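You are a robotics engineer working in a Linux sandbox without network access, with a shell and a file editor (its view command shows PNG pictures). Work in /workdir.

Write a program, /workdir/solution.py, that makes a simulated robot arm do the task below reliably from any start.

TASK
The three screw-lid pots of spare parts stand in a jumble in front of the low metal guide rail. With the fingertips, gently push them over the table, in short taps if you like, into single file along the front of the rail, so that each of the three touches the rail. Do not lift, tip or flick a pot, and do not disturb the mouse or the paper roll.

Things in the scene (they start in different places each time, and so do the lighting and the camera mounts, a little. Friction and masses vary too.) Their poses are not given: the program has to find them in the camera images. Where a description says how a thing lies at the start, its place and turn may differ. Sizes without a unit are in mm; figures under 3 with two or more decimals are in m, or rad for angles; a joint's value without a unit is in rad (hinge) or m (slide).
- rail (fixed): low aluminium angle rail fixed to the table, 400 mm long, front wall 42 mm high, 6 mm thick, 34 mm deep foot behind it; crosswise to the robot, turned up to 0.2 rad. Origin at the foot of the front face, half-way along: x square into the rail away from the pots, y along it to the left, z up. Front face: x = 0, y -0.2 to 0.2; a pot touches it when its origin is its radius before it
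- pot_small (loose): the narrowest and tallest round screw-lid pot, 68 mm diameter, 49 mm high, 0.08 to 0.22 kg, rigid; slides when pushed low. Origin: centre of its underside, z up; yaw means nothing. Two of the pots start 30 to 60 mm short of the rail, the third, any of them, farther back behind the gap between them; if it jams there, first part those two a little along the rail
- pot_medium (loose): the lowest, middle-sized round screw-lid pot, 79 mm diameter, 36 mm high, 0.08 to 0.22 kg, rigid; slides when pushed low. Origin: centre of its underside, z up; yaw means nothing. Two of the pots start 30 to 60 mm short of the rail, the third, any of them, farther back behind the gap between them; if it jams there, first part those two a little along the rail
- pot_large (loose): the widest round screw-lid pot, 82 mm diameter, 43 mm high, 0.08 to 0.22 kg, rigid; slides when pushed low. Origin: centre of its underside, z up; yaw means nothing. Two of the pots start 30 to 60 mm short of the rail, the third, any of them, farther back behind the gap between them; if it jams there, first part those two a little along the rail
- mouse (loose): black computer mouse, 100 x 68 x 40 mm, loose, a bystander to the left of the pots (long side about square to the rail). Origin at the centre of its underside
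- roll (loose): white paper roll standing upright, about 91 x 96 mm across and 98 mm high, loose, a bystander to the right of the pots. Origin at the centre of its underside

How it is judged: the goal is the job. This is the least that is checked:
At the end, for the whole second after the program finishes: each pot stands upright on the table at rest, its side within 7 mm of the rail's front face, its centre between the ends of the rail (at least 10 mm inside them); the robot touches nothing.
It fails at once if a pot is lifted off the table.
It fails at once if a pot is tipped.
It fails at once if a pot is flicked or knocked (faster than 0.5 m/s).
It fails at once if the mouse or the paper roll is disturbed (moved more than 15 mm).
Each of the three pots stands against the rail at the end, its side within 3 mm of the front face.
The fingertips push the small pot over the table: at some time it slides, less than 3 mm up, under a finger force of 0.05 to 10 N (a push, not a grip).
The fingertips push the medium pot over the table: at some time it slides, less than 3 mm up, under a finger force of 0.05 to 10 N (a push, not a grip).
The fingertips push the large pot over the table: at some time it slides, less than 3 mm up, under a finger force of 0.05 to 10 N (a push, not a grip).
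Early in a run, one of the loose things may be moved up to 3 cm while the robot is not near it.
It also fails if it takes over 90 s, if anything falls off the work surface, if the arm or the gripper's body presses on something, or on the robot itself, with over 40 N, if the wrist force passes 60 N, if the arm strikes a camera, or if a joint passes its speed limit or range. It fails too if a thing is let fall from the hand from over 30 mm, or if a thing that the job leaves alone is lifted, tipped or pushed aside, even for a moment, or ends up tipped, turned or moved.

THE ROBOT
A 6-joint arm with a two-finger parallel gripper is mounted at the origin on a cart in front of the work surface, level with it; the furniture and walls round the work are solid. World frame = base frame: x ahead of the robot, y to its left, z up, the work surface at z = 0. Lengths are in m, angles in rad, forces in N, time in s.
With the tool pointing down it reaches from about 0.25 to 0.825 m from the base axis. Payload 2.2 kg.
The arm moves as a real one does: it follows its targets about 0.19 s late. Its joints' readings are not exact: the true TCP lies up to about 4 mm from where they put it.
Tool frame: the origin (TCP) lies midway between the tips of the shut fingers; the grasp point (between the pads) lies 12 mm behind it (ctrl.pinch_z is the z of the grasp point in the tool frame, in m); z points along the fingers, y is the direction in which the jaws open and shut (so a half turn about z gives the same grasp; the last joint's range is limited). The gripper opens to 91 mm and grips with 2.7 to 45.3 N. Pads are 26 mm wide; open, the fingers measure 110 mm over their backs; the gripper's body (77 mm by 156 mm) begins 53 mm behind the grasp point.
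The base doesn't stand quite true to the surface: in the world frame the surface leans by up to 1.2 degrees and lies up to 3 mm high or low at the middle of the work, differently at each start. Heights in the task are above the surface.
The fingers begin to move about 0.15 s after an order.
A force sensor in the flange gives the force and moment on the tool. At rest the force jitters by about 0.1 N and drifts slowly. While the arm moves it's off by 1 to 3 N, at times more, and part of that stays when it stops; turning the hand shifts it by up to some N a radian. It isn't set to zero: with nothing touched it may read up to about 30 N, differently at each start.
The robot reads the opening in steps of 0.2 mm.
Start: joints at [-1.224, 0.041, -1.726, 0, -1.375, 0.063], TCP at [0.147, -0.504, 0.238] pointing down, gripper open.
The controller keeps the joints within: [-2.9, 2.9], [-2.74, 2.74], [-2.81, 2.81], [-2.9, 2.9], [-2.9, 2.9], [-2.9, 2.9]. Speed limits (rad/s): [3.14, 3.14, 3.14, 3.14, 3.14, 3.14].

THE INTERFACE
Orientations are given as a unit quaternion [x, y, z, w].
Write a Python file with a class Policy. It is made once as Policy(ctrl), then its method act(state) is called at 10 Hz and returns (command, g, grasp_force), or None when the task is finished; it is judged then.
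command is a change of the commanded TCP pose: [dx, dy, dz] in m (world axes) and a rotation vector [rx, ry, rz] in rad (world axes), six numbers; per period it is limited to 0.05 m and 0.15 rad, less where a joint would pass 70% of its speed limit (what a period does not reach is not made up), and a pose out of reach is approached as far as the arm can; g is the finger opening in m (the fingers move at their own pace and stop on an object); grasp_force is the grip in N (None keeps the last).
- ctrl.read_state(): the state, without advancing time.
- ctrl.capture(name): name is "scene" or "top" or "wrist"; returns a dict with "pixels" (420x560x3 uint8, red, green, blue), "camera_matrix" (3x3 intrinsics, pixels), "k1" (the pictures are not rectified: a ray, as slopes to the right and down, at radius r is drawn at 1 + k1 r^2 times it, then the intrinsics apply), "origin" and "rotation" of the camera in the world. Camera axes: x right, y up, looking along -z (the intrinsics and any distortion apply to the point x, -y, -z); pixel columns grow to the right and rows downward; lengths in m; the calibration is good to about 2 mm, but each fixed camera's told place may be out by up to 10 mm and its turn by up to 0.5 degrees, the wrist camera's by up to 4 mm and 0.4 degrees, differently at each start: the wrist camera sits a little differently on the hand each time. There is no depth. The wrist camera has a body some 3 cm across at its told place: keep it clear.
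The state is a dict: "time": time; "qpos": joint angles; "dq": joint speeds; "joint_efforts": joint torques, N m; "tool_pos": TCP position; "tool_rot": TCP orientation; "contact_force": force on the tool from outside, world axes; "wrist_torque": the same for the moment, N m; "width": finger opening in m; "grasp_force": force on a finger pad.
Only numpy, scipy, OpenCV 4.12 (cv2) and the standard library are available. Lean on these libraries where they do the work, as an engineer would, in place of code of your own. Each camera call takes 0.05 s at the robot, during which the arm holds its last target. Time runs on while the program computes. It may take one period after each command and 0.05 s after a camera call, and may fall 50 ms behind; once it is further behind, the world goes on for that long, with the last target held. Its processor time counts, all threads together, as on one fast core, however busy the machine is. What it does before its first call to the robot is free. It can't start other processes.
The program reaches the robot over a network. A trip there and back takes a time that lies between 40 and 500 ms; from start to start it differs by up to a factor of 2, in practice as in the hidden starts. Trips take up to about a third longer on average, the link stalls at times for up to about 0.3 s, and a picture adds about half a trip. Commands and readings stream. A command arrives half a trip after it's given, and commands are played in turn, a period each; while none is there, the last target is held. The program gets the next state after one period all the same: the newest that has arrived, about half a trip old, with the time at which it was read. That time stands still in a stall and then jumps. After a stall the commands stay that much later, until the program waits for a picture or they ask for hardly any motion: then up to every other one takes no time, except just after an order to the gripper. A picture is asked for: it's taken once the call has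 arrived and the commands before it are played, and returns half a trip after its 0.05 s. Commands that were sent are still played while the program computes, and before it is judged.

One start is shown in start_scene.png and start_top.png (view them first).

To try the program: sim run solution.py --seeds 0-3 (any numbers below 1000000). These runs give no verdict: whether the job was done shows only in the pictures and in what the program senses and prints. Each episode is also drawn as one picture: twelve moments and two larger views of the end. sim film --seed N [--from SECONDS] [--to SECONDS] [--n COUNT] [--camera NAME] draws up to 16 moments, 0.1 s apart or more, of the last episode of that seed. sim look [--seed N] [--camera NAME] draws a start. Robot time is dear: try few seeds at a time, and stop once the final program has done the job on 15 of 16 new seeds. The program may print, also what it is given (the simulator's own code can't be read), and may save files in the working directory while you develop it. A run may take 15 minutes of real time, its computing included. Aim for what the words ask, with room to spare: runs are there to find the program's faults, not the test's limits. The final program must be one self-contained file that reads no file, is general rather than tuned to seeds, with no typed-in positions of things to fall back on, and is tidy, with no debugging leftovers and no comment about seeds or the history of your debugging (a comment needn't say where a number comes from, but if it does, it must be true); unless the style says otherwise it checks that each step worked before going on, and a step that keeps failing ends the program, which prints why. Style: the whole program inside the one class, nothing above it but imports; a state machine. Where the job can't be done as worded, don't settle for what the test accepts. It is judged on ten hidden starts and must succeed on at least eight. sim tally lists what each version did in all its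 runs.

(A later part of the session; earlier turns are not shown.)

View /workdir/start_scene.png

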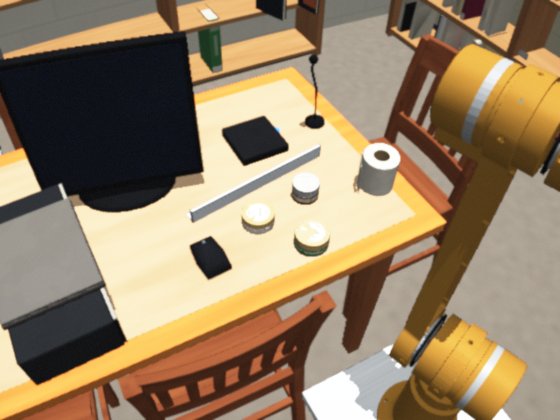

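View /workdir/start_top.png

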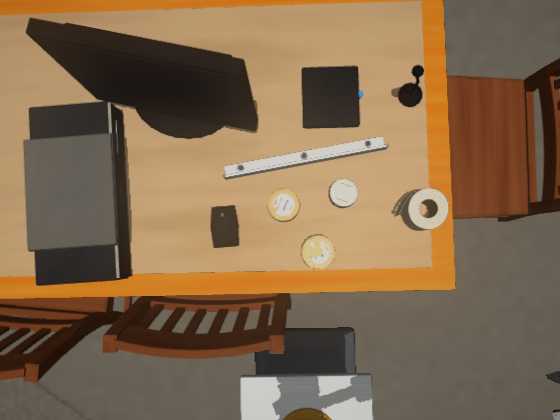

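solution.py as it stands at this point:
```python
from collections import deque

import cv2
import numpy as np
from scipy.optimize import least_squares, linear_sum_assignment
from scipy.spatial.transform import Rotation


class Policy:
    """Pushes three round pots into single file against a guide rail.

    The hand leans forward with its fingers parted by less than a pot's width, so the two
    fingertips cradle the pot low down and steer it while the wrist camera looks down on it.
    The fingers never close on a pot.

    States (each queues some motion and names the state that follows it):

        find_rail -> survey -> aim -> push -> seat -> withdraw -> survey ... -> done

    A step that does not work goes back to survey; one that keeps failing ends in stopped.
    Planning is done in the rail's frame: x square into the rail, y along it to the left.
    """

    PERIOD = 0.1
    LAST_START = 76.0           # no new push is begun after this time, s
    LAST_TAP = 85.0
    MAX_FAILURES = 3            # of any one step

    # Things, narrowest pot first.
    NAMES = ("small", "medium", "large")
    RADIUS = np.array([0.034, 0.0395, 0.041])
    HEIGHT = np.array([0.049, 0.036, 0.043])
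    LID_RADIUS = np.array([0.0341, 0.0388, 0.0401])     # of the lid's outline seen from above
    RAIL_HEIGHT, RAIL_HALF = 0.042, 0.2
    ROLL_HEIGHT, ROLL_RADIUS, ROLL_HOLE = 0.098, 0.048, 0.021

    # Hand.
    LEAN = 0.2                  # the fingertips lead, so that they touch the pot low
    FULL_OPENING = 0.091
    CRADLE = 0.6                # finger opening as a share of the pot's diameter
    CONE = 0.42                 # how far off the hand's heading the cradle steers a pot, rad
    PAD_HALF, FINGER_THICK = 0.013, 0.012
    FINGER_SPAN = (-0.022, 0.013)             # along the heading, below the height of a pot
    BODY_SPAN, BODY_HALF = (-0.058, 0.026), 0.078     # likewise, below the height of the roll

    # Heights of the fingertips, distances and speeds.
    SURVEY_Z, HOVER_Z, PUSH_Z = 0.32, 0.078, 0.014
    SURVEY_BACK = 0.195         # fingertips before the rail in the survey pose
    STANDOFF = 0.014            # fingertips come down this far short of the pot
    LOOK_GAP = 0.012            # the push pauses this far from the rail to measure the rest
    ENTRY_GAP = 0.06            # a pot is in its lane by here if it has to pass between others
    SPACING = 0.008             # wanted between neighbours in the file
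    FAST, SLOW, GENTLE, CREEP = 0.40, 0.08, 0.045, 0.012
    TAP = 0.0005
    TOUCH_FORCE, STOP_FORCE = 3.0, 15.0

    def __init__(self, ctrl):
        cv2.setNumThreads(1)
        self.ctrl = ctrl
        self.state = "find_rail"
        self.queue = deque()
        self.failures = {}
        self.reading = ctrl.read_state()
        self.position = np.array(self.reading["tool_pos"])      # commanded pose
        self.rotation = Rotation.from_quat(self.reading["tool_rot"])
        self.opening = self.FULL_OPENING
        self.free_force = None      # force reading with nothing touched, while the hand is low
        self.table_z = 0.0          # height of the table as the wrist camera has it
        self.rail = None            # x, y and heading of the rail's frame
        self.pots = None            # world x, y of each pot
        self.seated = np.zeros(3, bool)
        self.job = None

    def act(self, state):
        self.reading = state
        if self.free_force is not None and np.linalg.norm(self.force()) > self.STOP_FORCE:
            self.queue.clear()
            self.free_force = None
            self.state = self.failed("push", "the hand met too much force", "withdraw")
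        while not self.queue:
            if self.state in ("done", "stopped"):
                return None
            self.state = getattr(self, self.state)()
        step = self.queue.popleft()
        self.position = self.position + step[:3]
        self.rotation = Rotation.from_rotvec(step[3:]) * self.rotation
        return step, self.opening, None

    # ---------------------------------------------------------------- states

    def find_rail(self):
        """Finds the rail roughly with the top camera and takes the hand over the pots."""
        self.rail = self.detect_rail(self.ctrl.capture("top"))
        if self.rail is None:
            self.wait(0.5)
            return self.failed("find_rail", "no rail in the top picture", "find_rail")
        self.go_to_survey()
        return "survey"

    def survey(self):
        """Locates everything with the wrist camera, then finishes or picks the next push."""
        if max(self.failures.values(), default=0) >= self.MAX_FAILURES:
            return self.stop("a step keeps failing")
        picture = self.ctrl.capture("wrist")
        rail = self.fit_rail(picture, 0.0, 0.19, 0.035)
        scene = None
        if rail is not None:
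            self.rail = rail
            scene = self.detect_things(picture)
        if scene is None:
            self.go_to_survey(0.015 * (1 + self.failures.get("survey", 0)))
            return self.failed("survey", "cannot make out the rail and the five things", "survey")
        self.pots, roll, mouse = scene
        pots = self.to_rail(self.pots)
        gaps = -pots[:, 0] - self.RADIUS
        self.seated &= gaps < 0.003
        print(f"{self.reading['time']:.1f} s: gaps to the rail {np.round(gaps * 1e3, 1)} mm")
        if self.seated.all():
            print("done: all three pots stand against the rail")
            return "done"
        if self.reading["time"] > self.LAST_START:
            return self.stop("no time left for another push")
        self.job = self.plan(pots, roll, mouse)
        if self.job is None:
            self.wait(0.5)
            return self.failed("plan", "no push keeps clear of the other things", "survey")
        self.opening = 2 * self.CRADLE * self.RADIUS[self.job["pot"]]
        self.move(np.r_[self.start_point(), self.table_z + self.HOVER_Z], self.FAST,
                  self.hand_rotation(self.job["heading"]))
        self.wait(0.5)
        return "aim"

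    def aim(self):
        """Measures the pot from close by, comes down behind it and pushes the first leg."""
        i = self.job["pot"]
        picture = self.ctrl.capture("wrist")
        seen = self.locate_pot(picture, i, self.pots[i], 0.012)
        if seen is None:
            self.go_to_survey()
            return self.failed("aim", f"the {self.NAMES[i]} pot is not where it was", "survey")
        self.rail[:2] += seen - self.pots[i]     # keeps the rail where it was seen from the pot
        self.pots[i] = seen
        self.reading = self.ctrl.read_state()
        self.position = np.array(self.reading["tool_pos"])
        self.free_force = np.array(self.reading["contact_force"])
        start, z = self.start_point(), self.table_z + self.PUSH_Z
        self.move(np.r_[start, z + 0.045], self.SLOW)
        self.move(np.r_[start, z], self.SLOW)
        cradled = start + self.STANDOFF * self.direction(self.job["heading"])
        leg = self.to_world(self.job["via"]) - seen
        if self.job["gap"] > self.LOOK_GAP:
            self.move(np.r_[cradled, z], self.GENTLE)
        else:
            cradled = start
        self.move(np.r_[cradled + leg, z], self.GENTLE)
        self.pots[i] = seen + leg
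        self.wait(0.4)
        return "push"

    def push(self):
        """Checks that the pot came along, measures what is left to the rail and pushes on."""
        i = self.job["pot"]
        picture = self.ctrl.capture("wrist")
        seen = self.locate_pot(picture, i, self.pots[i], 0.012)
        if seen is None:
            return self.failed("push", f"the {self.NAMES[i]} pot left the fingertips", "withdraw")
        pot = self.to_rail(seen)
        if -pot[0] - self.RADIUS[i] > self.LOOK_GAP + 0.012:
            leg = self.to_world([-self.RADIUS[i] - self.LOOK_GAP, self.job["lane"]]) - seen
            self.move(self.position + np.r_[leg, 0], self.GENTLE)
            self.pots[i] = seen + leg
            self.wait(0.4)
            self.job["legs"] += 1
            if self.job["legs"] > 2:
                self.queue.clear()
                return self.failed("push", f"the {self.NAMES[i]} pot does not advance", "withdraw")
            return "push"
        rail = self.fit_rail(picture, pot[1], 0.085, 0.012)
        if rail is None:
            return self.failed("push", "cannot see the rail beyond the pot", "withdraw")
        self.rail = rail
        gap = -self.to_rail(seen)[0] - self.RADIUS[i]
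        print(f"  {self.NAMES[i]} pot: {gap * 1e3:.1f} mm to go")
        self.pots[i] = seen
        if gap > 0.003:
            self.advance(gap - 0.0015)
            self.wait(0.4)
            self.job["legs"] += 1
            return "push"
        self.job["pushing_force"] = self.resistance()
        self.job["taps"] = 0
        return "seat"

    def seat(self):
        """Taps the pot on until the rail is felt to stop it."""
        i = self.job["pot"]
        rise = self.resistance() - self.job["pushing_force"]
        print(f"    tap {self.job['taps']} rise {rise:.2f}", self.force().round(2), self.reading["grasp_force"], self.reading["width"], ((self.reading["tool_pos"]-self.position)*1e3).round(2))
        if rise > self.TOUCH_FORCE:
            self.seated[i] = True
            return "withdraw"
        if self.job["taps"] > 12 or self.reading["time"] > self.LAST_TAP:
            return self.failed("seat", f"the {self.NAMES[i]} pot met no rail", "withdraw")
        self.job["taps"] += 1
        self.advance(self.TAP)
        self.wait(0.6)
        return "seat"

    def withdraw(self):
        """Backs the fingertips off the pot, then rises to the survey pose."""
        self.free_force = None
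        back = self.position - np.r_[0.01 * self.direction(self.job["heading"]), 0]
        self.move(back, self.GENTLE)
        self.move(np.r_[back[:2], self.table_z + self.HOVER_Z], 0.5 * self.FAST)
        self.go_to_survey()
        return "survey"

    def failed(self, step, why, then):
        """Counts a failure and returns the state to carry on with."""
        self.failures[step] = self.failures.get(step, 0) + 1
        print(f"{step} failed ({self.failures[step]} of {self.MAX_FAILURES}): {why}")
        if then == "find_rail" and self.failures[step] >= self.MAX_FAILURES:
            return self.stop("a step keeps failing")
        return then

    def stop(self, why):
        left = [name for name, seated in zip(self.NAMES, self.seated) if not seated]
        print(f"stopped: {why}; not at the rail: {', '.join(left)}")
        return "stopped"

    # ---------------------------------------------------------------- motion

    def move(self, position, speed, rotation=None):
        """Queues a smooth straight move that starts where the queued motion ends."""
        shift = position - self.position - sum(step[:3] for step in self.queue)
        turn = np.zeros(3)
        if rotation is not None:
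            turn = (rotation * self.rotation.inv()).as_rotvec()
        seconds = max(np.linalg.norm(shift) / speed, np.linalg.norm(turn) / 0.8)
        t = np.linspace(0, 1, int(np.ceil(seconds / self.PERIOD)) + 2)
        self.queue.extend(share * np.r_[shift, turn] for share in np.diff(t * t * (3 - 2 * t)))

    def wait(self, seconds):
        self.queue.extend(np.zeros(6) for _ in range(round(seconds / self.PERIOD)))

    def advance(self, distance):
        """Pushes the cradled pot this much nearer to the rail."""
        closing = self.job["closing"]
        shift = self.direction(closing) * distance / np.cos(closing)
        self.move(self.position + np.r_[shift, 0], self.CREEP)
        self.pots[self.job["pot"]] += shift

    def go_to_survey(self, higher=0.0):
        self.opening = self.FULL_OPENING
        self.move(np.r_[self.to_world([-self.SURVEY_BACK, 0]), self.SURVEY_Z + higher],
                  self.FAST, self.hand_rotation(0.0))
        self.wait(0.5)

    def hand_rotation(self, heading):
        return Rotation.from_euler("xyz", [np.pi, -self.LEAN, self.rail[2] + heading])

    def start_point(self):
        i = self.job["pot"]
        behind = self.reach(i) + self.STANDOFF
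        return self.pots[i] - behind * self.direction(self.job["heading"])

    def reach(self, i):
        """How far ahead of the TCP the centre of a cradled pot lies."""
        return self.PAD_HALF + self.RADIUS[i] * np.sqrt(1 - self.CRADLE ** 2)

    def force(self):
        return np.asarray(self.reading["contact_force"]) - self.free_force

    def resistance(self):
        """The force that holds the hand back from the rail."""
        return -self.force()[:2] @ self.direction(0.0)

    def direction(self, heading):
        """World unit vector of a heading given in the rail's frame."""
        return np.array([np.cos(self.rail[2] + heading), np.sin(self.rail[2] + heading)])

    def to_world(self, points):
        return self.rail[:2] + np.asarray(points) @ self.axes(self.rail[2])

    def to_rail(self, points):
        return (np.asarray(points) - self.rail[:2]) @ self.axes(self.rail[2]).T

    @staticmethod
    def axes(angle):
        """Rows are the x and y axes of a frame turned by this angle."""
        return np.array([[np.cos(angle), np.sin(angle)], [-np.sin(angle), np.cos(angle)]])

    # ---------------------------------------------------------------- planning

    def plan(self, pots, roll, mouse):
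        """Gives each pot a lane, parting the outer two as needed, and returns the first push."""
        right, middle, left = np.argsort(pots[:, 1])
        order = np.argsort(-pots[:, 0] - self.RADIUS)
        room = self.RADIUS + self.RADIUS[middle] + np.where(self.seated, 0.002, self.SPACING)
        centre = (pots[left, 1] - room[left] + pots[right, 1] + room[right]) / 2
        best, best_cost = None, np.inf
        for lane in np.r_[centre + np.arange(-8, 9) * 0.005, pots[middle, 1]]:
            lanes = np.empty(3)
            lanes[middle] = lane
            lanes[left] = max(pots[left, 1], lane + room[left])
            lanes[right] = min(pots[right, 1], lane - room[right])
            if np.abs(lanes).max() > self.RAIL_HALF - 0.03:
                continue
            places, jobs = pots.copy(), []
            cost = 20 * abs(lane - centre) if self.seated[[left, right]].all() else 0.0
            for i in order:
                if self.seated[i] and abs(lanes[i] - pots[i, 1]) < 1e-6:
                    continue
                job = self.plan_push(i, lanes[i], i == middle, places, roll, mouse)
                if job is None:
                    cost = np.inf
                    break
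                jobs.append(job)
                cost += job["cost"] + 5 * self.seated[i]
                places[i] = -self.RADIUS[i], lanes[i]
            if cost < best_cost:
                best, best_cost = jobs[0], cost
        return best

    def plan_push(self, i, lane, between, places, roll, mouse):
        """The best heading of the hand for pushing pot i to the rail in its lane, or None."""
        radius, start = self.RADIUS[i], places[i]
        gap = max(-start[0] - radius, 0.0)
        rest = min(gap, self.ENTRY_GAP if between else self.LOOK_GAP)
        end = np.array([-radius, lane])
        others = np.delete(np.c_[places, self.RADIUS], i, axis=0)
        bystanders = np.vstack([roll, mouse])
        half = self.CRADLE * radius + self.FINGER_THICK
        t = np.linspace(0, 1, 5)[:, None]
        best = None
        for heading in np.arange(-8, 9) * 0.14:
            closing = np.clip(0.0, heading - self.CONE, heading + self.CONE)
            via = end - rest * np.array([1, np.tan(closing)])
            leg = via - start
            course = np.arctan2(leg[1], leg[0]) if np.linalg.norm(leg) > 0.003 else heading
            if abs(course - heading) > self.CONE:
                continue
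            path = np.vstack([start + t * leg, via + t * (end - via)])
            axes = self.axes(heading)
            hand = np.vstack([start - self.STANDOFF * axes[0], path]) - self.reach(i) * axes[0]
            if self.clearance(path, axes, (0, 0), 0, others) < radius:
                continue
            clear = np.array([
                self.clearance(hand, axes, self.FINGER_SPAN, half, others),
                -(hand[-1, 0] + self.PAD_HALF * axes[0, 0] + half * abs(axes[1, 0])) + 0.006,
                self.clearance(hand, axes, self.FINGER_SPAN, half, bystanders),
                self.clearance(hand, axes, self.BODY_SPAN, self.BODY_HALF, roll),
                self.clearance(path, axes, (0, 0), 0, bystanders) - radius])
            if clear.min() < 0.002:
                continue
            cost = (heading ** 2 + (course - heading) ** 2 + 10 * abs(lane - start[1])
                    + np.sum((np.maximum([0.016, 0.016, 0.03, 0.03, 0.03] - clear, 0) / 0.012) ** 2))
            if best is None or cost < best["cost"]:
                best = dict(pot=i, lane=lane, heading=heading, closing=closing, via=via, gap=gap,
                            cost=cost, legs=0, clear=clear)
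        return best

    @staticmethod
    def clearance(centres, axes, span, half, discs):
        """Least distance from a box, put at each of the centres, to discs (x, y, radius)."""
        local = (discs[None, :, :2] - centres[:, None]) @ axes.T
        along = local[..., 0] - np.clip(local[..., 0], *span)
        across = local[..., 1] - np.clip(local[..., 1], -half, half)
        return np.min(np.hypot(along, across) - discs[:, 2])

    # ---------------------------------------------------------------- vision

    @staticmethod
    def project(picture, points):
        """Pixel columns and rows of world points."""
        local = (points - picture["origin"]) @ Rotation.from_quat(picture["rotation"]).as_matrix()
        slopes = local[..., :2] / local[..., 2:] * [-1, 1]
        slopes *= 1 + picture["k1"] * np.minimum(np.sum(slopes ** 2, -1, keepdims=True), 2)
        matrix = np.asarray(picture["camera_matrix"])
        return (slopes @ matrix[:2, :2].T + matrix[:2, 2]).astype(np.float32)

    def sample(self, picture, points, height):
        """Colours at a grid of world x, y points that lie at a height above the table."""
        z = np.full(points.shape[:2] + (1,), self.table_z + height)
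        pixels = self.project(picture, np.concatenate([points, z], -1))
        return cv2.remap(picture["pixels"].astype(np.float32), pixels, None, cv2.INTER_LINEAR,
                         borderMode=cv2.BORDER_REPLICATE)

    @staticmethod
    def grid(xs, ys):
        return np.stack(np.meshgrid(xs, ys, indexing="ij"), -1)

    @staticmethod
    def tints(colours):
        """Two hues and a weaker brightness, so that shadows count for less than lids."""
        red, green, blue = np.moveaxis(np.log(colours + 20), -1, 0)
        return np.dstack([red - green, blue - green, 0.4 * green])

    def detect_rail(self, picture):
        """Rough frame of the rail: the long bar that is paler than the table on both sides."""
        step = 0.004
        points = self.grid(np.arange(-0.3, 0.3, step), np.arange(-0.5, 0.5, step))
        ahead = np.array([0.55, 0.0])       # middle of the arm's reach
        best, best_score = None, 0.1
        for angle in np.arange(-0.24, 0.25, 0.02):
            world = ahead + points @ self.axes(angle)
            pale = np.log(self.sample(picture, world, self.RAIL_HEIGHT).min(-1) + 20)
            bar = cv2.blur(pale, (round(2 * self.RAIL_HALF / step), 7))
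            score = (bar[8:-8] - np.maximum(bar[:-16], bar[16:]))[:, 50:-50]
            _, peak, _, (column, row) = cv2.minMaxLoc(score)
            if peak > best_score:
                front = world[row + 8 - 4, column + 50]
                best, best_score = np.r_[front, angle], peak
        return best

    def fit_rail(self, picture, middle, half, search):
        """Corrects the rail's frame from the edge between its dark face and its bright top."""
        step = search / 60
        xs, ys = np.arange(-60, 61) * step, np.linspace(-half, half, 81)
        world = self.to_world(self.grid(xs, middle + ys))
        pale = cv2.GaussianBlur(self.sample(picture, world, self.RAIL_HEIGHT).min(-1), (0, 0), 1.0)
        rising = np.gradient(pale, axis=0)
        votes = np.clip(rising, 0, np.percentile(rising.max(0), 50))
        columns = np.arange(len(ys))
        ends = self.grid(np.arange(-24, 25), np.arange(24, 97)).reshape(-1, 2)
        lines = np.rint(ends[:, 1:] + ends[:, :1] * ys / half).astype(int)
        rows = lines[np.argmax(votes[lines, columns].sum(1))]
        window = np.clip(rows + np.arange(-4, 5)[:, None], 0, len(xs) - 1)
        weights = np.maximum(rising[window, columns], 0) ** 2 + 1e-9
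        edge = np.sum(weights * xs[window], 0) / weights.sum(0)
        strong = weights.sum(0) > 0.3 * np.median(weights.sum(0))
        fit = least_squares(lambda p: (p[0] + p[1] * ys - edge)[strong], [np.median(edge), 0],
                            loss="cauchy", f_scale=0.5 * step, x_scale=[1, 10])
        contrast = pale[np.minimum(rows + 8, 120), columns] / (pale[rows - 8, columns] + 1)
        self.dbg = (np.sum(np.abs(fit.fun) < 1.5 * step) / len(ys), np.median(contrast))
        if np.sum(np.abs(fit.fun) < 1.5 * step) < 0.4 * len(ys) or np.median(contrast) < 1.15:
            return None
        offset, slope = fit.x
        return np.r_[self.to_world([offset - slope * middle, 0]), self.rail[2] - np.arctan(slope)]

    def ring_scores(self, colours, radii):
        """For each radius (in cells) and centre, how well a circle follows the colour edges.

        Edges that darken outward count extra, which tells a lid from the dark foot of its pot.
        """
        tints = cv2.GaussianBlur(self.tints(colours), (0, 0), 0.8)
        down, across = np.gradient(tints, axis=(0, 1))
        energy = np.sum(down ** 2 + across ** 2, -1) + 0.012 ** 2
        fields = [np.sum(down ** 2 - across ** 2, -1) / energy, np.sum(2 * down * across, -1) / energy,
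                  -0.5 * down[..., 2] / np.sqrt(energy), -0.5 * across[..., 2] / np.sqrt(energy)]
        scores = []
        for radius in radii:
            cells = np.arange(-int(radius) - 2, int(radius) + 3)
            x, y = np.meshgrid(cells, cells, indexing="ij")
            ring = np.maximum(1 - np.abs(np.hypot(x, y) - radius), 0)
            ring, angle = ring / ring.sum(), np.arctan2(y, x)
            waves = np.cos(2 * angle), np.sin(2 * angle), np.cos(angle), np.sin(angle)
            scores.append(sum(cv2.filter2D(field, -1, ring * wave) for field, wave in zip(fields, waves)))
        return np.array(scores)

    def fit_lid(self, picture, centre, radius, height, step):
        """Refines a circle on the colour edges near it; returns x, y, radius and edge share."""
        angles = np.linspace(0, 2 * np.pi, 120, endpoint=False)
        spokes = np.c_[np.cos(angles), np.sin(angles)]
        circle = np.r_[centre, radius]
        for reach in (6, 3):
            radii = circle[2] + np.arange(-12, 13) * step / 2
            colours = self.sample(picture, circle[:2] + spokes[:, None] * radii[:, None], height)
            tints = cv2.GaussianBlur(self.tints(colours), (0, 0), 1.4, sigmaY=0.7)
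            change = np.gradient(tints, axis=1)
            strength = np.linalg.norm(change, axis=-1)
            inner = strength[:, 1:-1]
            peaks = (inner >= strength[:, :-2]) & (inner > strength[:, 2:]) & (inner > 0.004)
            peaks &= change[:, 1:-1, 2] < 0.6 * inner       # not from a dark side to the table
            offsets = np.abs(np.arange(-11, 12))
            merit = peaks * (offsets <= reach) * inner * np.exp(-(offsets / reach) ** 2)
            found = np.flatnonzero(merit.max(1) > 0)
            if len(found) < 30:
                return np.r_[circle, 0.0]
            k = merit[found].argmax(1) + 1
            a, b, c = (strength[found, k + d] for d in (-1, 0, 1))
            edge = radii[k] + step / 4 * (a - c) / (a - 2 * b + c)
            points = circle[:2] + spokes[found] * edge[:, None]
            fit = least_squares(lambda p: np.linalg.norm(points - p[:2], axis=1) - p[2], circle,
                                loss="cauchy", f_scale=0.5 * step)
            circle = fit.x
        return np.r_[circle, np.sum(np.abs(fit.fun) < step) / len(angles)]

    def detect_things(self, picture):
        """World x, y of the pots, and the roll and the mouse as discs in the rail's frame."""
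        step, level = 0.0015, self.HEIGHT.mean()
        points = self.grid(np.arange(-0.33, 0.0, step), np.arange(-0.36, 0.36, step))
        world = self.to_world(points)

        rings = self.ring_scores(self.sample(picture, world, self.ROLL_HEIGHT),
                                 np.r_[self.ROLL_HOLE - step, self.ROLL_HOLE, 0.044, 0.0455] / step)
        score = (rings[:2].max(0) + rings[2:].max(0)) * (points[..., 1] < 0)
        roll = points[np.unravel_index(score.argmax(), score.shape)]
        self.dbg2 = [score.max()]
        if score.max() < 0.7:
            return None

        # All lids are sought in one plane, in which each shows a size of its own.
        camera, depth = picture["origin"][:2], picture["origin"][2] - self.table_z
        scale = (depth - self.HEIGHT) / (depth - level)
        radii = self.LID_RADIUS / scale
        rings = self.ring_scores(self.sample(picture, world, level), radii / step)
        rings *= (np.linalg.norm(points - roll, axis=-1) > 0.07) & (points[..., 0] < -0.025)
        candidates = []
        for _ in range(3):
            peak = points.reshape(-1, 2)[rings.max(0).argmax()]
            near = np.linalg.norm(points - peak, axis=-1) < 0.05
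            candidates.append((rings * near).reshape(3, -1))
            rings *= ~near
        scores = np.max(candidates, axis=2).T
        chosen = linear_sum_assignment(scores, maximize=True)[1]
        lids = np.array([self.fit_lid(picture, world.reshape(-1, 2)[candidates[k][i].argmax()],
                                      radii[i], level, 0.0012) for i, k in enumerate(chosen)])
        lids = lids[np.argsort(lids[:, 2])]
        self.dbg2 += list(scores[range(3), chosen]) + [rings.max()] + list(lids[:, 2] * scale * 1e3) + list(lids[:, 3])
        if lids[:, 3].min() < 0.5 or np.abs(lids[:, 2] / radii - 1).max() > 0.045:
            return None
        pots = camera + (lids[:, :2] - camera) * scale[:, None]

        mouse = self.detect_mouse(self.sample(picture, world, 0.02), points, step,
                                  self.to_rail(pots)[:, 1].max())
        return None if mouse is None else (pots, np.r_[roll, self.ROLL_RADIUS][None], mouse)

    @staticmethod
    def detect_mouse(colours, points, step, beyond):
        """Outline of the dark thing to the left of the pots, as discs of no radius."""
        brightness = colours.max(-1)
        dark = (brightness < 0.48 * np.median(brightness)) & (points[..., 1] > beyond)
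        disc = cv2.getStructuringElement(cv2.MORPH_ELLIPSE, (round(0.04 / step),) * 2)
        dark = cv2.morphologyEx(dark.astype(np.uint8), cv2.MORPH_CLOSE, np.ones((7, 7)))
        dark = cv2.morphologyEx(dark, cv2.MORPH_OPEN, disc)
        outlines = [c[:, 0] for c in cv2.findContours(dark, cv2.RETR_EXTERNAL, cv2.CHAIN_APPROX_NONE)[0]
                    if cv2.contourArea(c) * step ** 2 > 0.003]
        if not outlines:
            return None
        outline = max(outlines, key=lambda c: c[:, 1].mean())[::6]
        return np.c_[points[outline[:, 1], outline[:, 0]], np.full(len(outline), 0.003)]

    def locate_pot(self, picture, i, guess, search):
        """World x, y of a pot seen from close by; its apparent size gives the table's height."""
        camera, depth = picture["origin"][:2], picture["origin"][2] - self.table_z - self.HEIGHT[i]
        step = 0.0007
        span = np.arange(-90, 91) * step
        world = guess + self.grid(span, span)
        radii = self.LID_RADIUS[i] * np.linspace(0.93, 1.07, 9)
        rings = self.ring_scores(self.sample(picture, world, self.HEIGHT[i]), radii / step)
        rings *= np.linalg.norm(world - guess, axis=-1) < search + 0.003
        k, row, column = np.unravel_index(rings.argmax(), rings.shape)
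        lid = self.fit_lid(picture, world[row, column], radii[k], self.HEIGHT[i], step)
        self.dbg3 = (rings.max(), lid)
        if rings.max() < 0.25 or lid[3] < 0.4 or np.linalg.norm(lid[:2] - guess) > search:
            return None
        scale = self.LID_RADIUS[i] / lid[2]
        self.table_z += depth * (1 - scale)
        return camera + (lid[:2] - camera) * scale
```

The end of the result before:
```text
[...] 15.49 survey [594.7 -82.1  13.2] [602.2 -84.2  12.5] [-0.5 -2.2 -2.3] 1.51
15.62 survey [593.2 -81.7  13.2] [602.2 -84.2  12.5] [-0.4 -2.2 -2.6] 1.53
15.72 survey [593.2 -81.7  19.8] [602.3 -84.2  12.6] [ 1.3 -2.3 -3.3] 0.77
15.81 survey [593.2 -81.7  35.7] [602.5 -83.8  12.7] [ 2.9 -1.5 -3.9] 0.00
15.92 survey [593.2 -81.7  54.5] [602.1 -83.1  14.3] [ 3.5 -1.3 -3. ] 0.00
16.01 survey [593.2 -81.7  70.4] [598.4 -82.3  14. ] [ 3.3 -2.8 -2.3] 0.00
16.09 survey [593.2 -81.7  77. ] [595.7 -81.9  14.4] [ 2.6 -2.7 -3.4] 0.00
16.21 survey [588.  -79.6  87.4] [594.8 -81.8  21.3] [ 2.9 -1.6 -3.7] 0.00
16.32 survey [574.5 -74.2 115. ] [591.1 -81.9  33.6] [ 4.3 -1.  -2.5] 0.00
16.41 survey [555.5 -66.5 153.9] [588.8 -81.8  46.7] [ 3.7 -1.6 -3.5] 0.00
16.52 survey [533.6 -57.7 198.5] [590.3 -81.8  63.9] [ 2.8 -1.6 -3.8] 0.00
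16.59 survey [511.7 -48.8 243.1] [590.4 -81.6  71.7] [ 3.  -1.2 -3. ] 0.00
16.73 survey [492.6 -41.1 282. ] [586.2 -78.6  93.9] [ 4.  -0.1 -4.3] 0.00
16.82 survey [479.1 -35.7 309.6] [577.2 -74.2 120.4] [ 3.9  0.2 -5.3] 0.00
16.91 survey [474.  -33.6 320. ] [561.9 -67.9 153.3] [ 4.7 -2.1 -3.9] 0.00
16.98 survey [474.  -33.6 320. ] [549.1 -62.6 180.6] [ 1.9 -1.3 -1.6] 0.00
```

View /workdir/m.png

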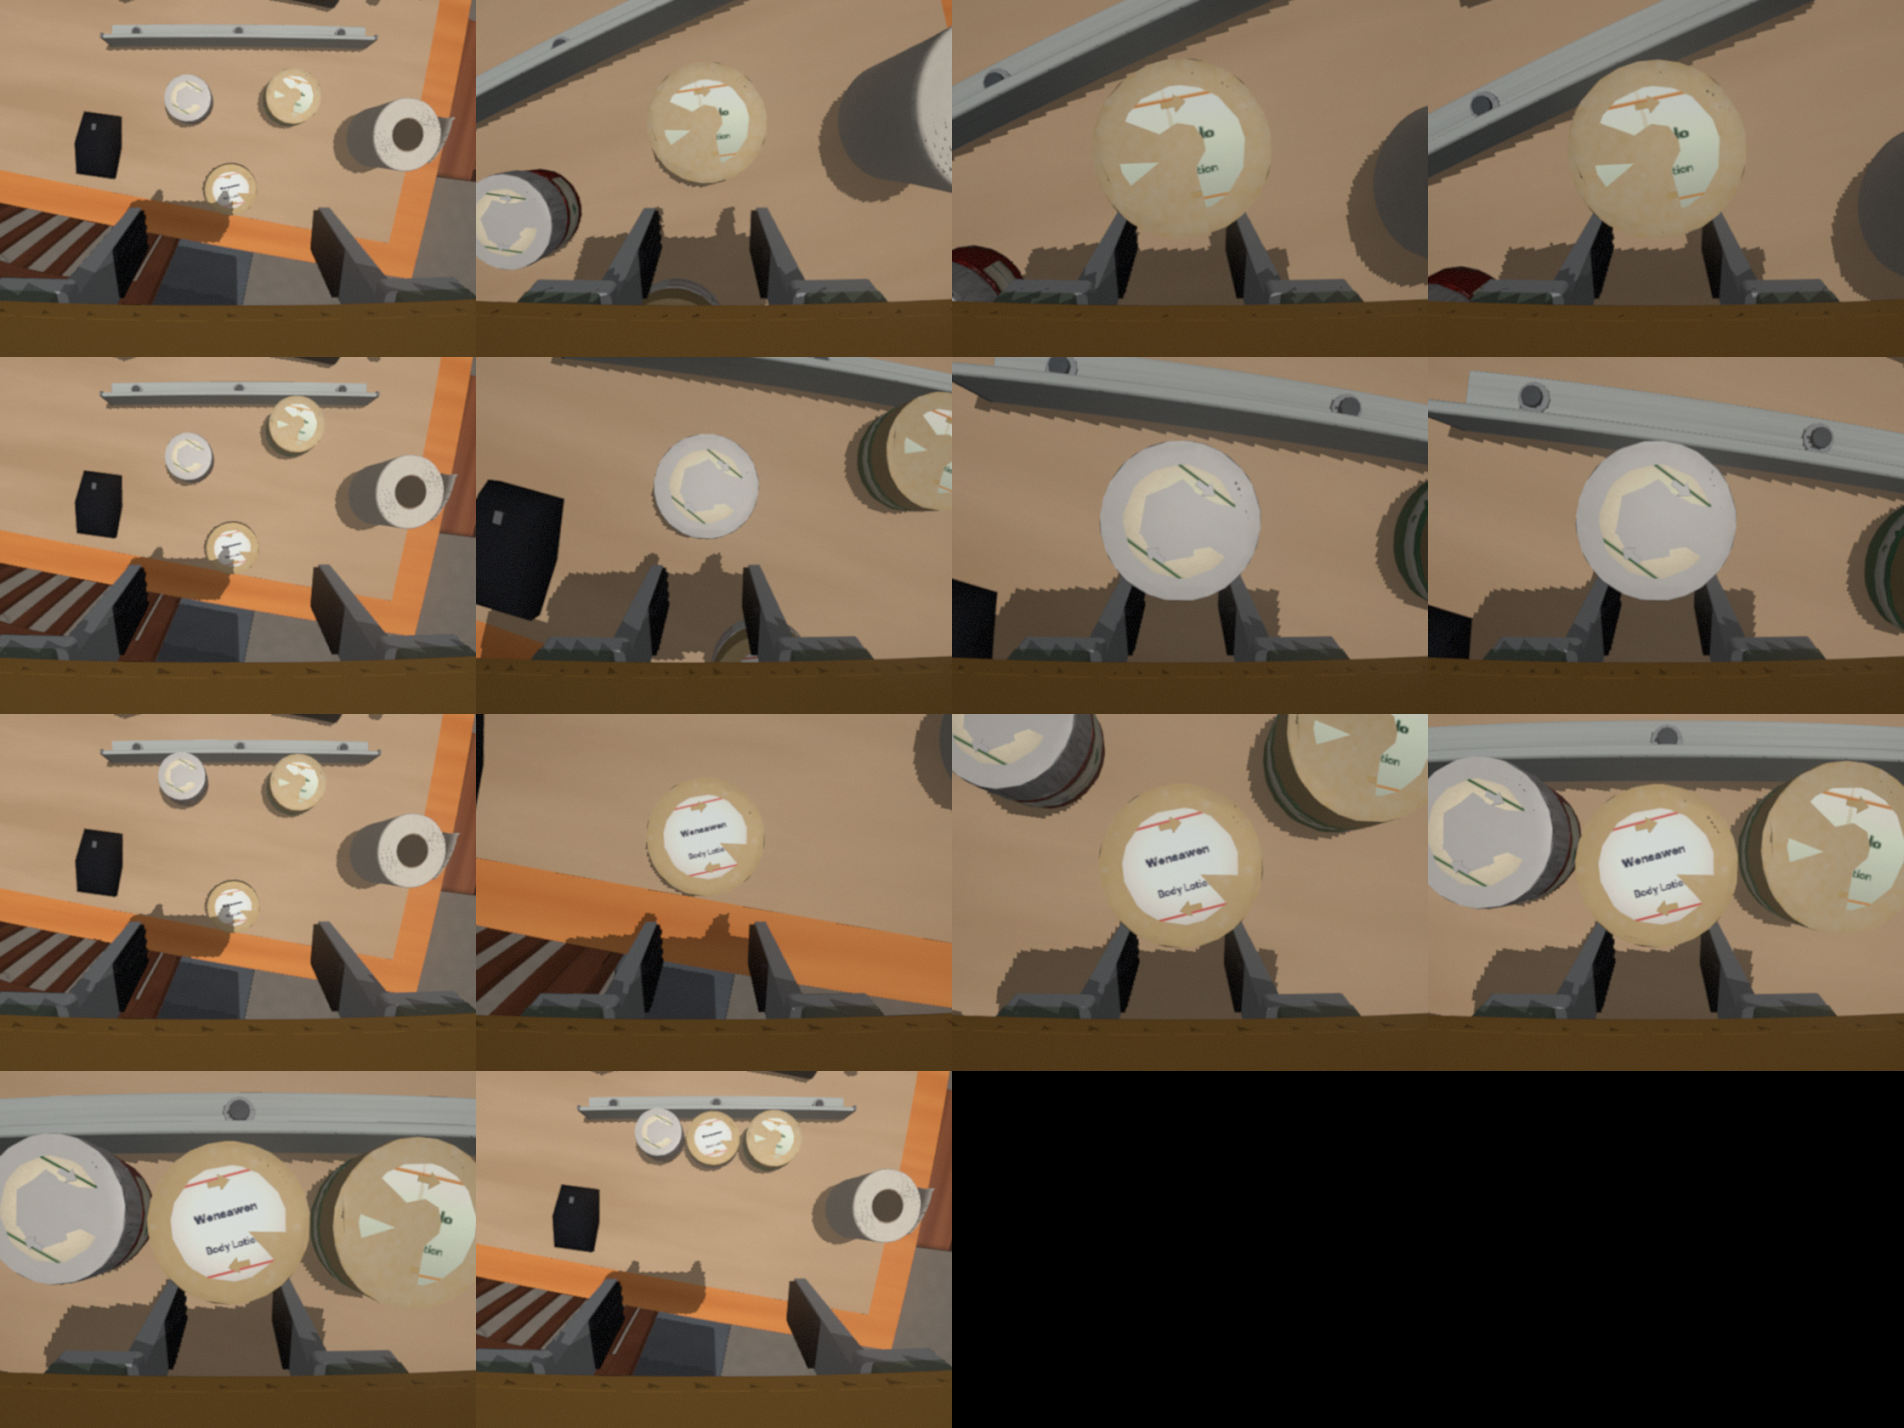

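```bash
cd /workdir; python3 - <<'E'
s=open('solution.py').read()
def rep(a,b):
    global s
    assert s.count(a)==1,a
    s=s.replace(a,b)
rep("LAST_START = 76.0","LAST_START = 73.0")
rep("0.32, 0.078, 0.014","0.32, 0.078, 0.016")
rep("self.seated &= gaps < 0.003","self.seated &= gaps < self.TOUCH_GAP")
rep("    TAP = 0.0005\n","    TAP = 0.0005\n    TOUCH_GAP = 0.002           # a gap that the cameras show must be under this\n")
rep("""        self.rail[:2] += seen - self.pots[i]     # keeps the rail where it was seen from the pot
""","""        # A small difference between the two views is the camera's, and holds for the rail too.
        self.rail[:2] += np.clip(seen - self.pots[i], -0.003, 0.003)
""")
rep("""        self.move(np.r_[start, z + 0.045], self.SLOW)
        self.move(np.r_[start, z], self.SLOW)
""","""        self.move(np.r_[start, self.table_z + self.HOVER_Z], self.GENTLE)
        self.move(np.r_[start, z + 0.008], self.SLOW)
        self.move(np.r_[start, z], self.CREEP * 2)
""")
a=s.index("        pot = self.to_rail(seen)\n"); b=s.index("    def seat(self)")
s=s[:a]+'''        self.pots[i] = seen
        self.job["looks"] += 1
        if self.job["looks"] > 5:
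            return self.failed("push", f"the {self.NAMES[i]} pot does not advance", "withdraw")
        if self.gap(i) > 2 * self.LOOK_GAP:
            goal = self.to_world([-self.RADIUS[i] - self.LOOK_GAP, self.job["lane"]])
            self.shift_pot(goal - seen, self.GENTLE)
            return "push"
        rail = self.fit_rail(picture, self.to_rail(seen)[1], 0.085, 0.012)
        if rail is None:
            return self.failed("push", "cannot see the rail beyond the pot", "withdraw")
        self.rail = rail
        print(f"  {self.NAMES[i]} pot: {self.gap(i) * 1e3:.1f} mm to go")
        if self.gap(i) > self.TOUCH_GAP:
            self.advance(self.gap(i) - self.TOUCH_GAP / 2)
            return "push"
        self.reading = self.ctrl.read_state()
        self.job["pushing_force"] = self.resistance()
        return "seat"

'''+s[b:]
rep('''        self.advance(self.TAP)
        self.wait(0.6)
''','''        self.advance(self.TAP)
        self.wait(0.2)
''')
a=s.index("    def advance("); b=s.index("    def go_to_survey")
s=s[:a]+'''    def shift_pot(self, shift, speed):
        """Queues a push of the cradled pot and notes where that should leave it."""
        self.move(self.position + np.r_[shift, 0], speed)
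        self.wait(0.4)
        self.pots[self.job["pot"]] += shift

    def advance(self, distance):
        """Pushes the cradled pot this much nearer to the rail."""
        closing = self.job["closing"]
        self.shift_pot(self.direction(closing) * distance / np.cos(closing), self.CREEP)

'''+s[b:]
rep('''    def force(self):''','''    def gap(self, i):
        return -self.to_rail(self.pots[i])[0] - self.RADIUS[i]

    def force(self):''')
rep("legs=0,","looks=0, taps=0,")
open('solution.py','w').write(s)
E
sim run dev.py --seeds 3,4,6
```

```text
seed 3: ran (48.37 s, 1.1 s of it while the program computed)
  peaks (forces smoothed over 0.04 s; joint_speed as a share of its limit): {'wrist_N': 6.79, 'joint_speed': 0.41}
  printed:
    2.6 s: gaps to the rail [184.9  39.7  53. ] mm
       pots [[-219.0, 9.0], [-79.0, -71.0], [-94.0, 80.0]] roll [-108. -229.] mouse [-126.  232.] [1.88, 1.03, 1.13, 1.13, 0.42, 33.96, 38.76, 40.23, 0.81, 1.0, 1.0]
       job 1 lane -72 head 0.00 cost 0.0 [40. 77. 74. 31. 73.]
       locate aim 1 [ 0.  -0.2] z -0.1 score 1.00 share 1.00
       locate push 1 [-2.8 -2. ] z 0.8 score 1.01 share 0.98
      medium pot: 15.0 mm to go
       locate push 1 [ 0.1 -0.8] z 1.4 score 1.06 share 0.97
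      medium pot: 0.7 mm to go
        tap 0 rise 0.00 [-0.62 -0.18  0.7 ] 0.1747943996451795 0.047328 [-0.41 -0.21 -0.57]
        tap 1 rise -0.09 [-0.54  0.08  0.36] 0.17493561725132167 0.047328 [-0.31 -0.22 -0.56]
        tap 2 rise 0.76 [-1.39  0.06  0.72] 0.34853540257245186 0.047328 [-0.56 -0.23 -0.72]
        tap 3 rise 2.29 [-2.91  0.09  1.02] 1.0656415756147908 0.047328 [-0.8  -0.24 -0.76]
        tap 4 rise 5.68 [-6.31 -0.11  2.46] 2.408309835882392 0.047328 [-1.03 -0.27 -0.88]
    16.7 s: gaps to the rail [ 1.842e+02 -1.000e-01  5.250e+01] mm
       pots [[-218.0, 10.0], [-39.0, -74.0], [-94.0, 80.0]] roll [-108. -228.] mouse [-126.  232.] [1.87, 1.0, 1.19, 1.16, 0.45, 33.95, 39.06, 40.03, 0.78, 0.95, 1.0]
       job 2 lane 92 head 0.14 cost 0.2 [ 20.  74.  66. 177.  64.]
       locate aim 2 [1.3 0.2] z 0.5 score 0.99 share 0.90
       locate push 2 [-2.6 -4. ] z 1.6 score 0.92 share 0.97
      large pot: 14.8 mm to go
       locate push 2 [-0.   0.9] z 2.0 score 1.00 share 0.96
      large pot: 0.8 mm to go
        tap 0 rise 0.00 [-0.77  1.18  0.04] 0.28132052013565045 0.049242 [-0.24 -0.07 -0.46]
        tap 1 rise 0.10 [-0.84  0.63 -0.55] 0.2566046543779521 0.049242 [-0.21  0.24 -0.53]
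        tap 2 rise 0.59 [-1.33  0.39  0.15] 0.593019857078616 0.049242 [-0.38 -0.1  -0.62]
        tap 3 rise 2.55 [-3.25 -0.57  0.23] 1.2225193512858823 0.049242 [-0.66 -0.05 -0.67]
        tap 4 rise 5.14 [-5.83 -0.82  1.98] 2.4630238713325525 0.049242 [-0.89  0.03 -0.77]
    30.8 s: gaps to the rail [ 1.843e+02 -2.000e-01  1.000e-01] mm
       pots [[-218.0, 10.0], [-39.0, -74.0], [-41.0, 90.0]] roll [-108. -228.] mouse [-126.  231.] [1.87, 1.02, 1.19, 1.15, 0.44, 33.48, 39.0, 40.41, 0.78, 0.97, 0.92]
       job 0 lane 7 head 0.00 cost 0.1 [ 13.  67. 148. 109. 146.]
       locate aim 0 [-0.5  0.7] z -6.2 score 1.26 share 1.00
       locate push 0 [-3.6 -3. ] z -2.4 score 1.22 share 0.99
       locate push 0 [-0.1 -0. ] z -1.1 score 1.27 share 0.98
      small pot: 14.2 mm to go
       locate push 0 [-0.5 -0.1] z -1.0 score 1.30 share 1.00
      small pot: 1.1 mm to go
        tap 0 rise 0.00 [-2.04 -0.95  0.72] 0.7421718899308871 0.04089 [-0.45 -0.13 -0.46]
        tap 1 rise 3.01 [-5.06 -0.73  2.1 ] 1.9146095770702232 0.04089 [-0.59 -0.07 -0.57]
    46.4 s: gaps to the rail [ 1.  -0.1  0.4] mm
    done: all three pots stand against the rail
    log a031643e
seed 4: ran (47.87 s, 1.1 s of it while the program computed)
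  peaks (forces smoothed over 0.04 s; joint_speed as a share of its limit): {'wrist_N': 6.31, 'joint_speed': 0.4}
  printed:
    2.4 s: gaps to the rail [ 47.1 179.4  35.6] mm
       pots [[-81.0, 75.0], [-219.0, 13.0], [-77.0, -71.0]] roll [ -97. -231.] mouse [-107.  215.] [1.73, 1.16, 0.95, 0.99, 0.43, 33.55, 38.61, 39.36, 1.0, 0.94, 0.92]
       job 2 lane -75 head -0.14 cost 0.1 [36. 74. 76. 34. 72.]
       locate aim 2 [ 0.6 -0.5] z -1.0 score 0.80 share 0.92
       locate push 2 [-2.4 -2. ] z -0.1 score 0.96 share 0.93
      large pot: 13.5 mm to go
       locate push 2 [ 0.2 -0.1] z -0.0 score 1.07 share 0.96
      large pot: 0.8 mm to go
        tap 0 rise 0.00 [-1.57  0.02 -0.53] 0.20844354905420914 0.049242 [-0.57 -0.19 -0.77]
        tap 1 rise -0.50 [-1.04  0.17 -0.57] 0.21170563864870928 0.049242 [-0.47 -0.18 -0.76]
        tap 2 rise -0.47 [-1.07  0.2   0.05] 0.3532599375466816 0.049242 [-0.61 -0.16 -0.81]
        tap 3 rise 1.26 [-2.82  0.2   0.86] 0.8831611602408884 0.049242 [-0.84 -0.12 -0.9 ]
        tap 4 rise 3.94 [-5.4   1.08  2.26] 2.1391735353972763 0.049242 [-0.96  0.04 -1.02]
    15.9 s: gaps to the rail [ 47.3 179.8  -0.3] mm
       pots [[-81.0, 75.0], [-219.0, 13.0], [-41.0, -77.0]] roll [ -97. -231.] mouse [-107.  216.] [1.73, 1.15, 0.93, 1.13, 0.49, 33.56, 38.89, 40.37, 1.0, 0.88, 0.92]
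       job 0 lane 91 head 0.28 cost 0.3 [ 34.  57.  67. 163.  63.]
       locate aim 0 [2.1 0.4] z -5.1 score 1.12 share 1.00
       locate push 0 [-1.3 -2.4] z -3.8 score 1.19 share 1.00
      small pot: 14.3 mm to go
       locate push 0 [-0.1 -0. ] z -4.0 score 1.22 share 1.00
      small pot: 1.0 mm to go
        tap 0 rise 0.00 [-1.07  0.23 -0.55] 0.21161770331673324 0.040716 [-0.51 -0.04 -1.02]
        tap 1 rise 0.80 [-1.83  0.61 -0.2 ] 0.6292358281825727 0.040716 [-0.72  0.14 -1.14]
        tap 2 rise 2.96 [-3.97  0.85  0.51] 1.8201669881818816 0.04089 [-0.84 -0.01 -1.25]
        tap 3 rise 5.13 [-6.12  1.21  1.13] 2.637190141249448 0.04089 [-1.12  0.09 -1.3 ]
    28.8 s: gaps to the rail [  0.2 181.8   0.3] mm
       pots [[-34.0, 89.0], [-221.0, 13.0], [-41.0, -79.0]] roll [ -97. -234.] mouse [-108.  217.] [1.7, 1.13, 0.89, 1.14, 0.53, 33.82, 39.19, 40.72, 0.88, 0.82, 0.92]
       job 1 lane 9 head 0.00 cost 0.0 [ 19.  77. 132. 117. 128.]
       locate aim 1 [1.8 0.7] z 0.2 score 0.94 share 1.00
       locate push 1 [-2. -2.] z -0.1 score 1.03 share 1.00
       locate push 1 [-0.  0.] z -0.3 score 1.13 share 0.91
      medium pot: 9.9 mm to go
       locate push 1 [0.2 0. ] z -0.2 score 1.18 share 0.95
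      medium pot: 0.8 mm to go
        tap 0 rise 0.00 [-0.57  0.31  0.12] 0.1400191684751917 0.047328 [-0.58  0.07 -0.79]
        tap 1 rise -0.02 [-0.62 -0.13  0.34] 0.15180408605374396 0.047328 [-0.46  0.19 -0.79]
        tap 2 rise 0.49 [-1.09  0.19  1.25] 0.23338065526331775 0.047328 [-0.69  0.25 -0.91]
        tap 3 rise 1.93 [-2.47  0.7   1.59] 1.00914634849687 0.047328 [-0.78  0.34 -0.99]
        tap 4 rise 3.89 [-4.4   0.99  2.23] 1.8289422689122148 0.047328 [-1.06  0.11 -1.04]
    46.0 s: gaps to the rail [-0.1 -0.2 -0.2] mm
    done: all three pots stand against the rail
    log 9f8d2060
seed 6: ran (50.01 s, 1.37 s of it while the program computed)
  peaks (forces smoothed over 0.04 s; joint_speed as a share of its limit): {'wrist_N': 7.24, 'joint_speed': 0.42}
  printed:
    2.6 s: gaps to the rail [ 46.5 193.1  33.1] mm
       pots [[-81.0, -85.0], [-233.0, 11.0], [-74.0, 70.0]] roll [-169. -247.] mouse [-159.  225.] [1.74, 1.19, 1.13, 1.18, 0.55, 33.98, 39.56, 40.44, 1.0, 0.98, 0.96]
       job 2 lane 77 head 0.14 cost 0.1 [ 44.  74.  85. 176.  89.]
       locate aim 2 [ 0.8 -0.5] z 4.2 score 1.05 share 1.00
       locate push 2 [-3.1 -4.6] z 4.7 score 1.00 share 1.00
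      large pot: 14.4 mm to go
       locate push 2 [0.1 1. ] z 4.8 score 1.03 share 1.00
      large pot: 1.1 mm to go
        tap 0 rise 0.00 [-1.28  0.38  0.28] 0.2025282684189733 0.049242 [-0.42  0.15 -0.55]
        tap 1 rise -0.74 [-0.56 -0.1  -0.06] 0.1992224120431274 0.049242 [-0.36  0.28 -0.54]
        tap 2 rise -1.00 [-0.3  -0.28  0.71] 0.20730993779579876 0.049242 [-0.46 -0.04 -0.55]
        tap 3 rise 0.10 [-1.43 -0.81  0.43] 0.6177309236045403 0.049242 [-0.62  0.21 -0.69]
        tap 4 rise 1.85 [-3.18 -0.67  1.37] 1.3532949867658317 0.049242 [-0.88  0.29 -0.75]
        tap 5 rise 4.83 [-6.14 -0.52  3.54] 2.6478171842995835 0.049242 [-1.13  0.37 -0.88]
    17.4 s: gaps to the rail [ 45.6 190.7  -0.3] mm
       pots [[-80.0, -84.0], [-230.0, 12.0], [-41.0, 73.0]] roll [-168. -244.] mouse [-157.  223.] [1.82, 1.17, 1.13, 1.22, 0.59, 33.62, 39.15, 40.29, 1.0, 0.99, 0.96]
       job 0 lane -92 head -0.14 cost 0.1 [ 56.  62.  91.  42. 101.]
       locate aim 0 [-0.5 -0.1] z 0.3 score 1.16 share 1.00
       locate push 0 [-4.1 -3.1] z 1.6 score 1.16 share 1.00
      small pot: 17.1 mm to go
       locate push 0 [-0.1 -0.4] z 1.3 score 1.20 share 1.00
      small pot: 1.0 mm to go
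        tap 0 rise 0.00 [-0.52  0.84 -1.12] 0.26157585700275376 0.040716 [-0.38 -0.32 -0.55]
        tap 1 rise 0.98 [-1.51  0.5  -0.46] 0.7098433782812208 0.04089 [-0.61 -0.31 -0.63]
        tap 2 rise 3.34 [-3.89 -0.02  0.68] 1.8785533932259568 0.04089 [-0.76 -0.11 -0.76]
    29.9 s: gaps to the rail [-1.000e-01  1.926e+02  0.000e+00] mm
       pots [[-34.0, -96.0], [-232.0, 12.0], [-41.0, 74.0]] roll [-169. -246.] mouse [-157.  225.] [1.78, 1.15, 1.15, 1.22, 0.63, 33.87, 39.51, 40.62, 0.87, 0.99, 0.92]
       job 1 lane -14 head 0.00 cost 0.3 [ 20.  77. 148. 106. 141.]
       locate aim 1 [1.8 0.7] z 6.7 score 1.05 share 0.98
       locate push 1 [-3.3 -3.4] z 5.1 score 1.00 share 1.00
       locate push 1 [-0.  -0.1] z 4.7 score 1.10 share 0.94
      medium pot: 9.8 mm to go
       locate push 1 [ 0.1 -0.1] z 4.8 score 1.13 share 0.94
      medium pot: 0.9 mm to go
        tap 0 rise 0.00 [-0.16  0.63 -1.12] 0.0969394133426249 0.047328 [-0.39 -0.06 -0.55]
        tap 1 rise -0.91 [ 0.73  0.25 -0.35] 0.08873061939084437 0.047328 [-0.15  0.02 -0.41]
        tap 2 rise -0.73 [ 0.54 -0.23 -1.31] 0.3219226789188667 0.047328 [-0.46 -0.2  -0.61]
        tap 3 rise 1.58 [-1.76 -0.   -0.51] 0.944867009719701 0.047328 [-0.67 -0.11 -0.8 ]
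        tap 4 rise 4.59 [-4.76  0.38  0.85] 2.130406749638496 0.047328 [-0.87 -0.06 -0.87]
    47.9 s: gaps to the rail [-0.2 -0.3 -0.2] mm
    done: all three pots stand against the rail
    log 399c23ff
seed 3 drawn, picture: /workdir/pics/film_8_3.png
seed 4 drawn, picture: /workdir/pics/film_8_4.png
seed 6 drawn, picture: /workdir/pics/film_8_6.png
3 run
```

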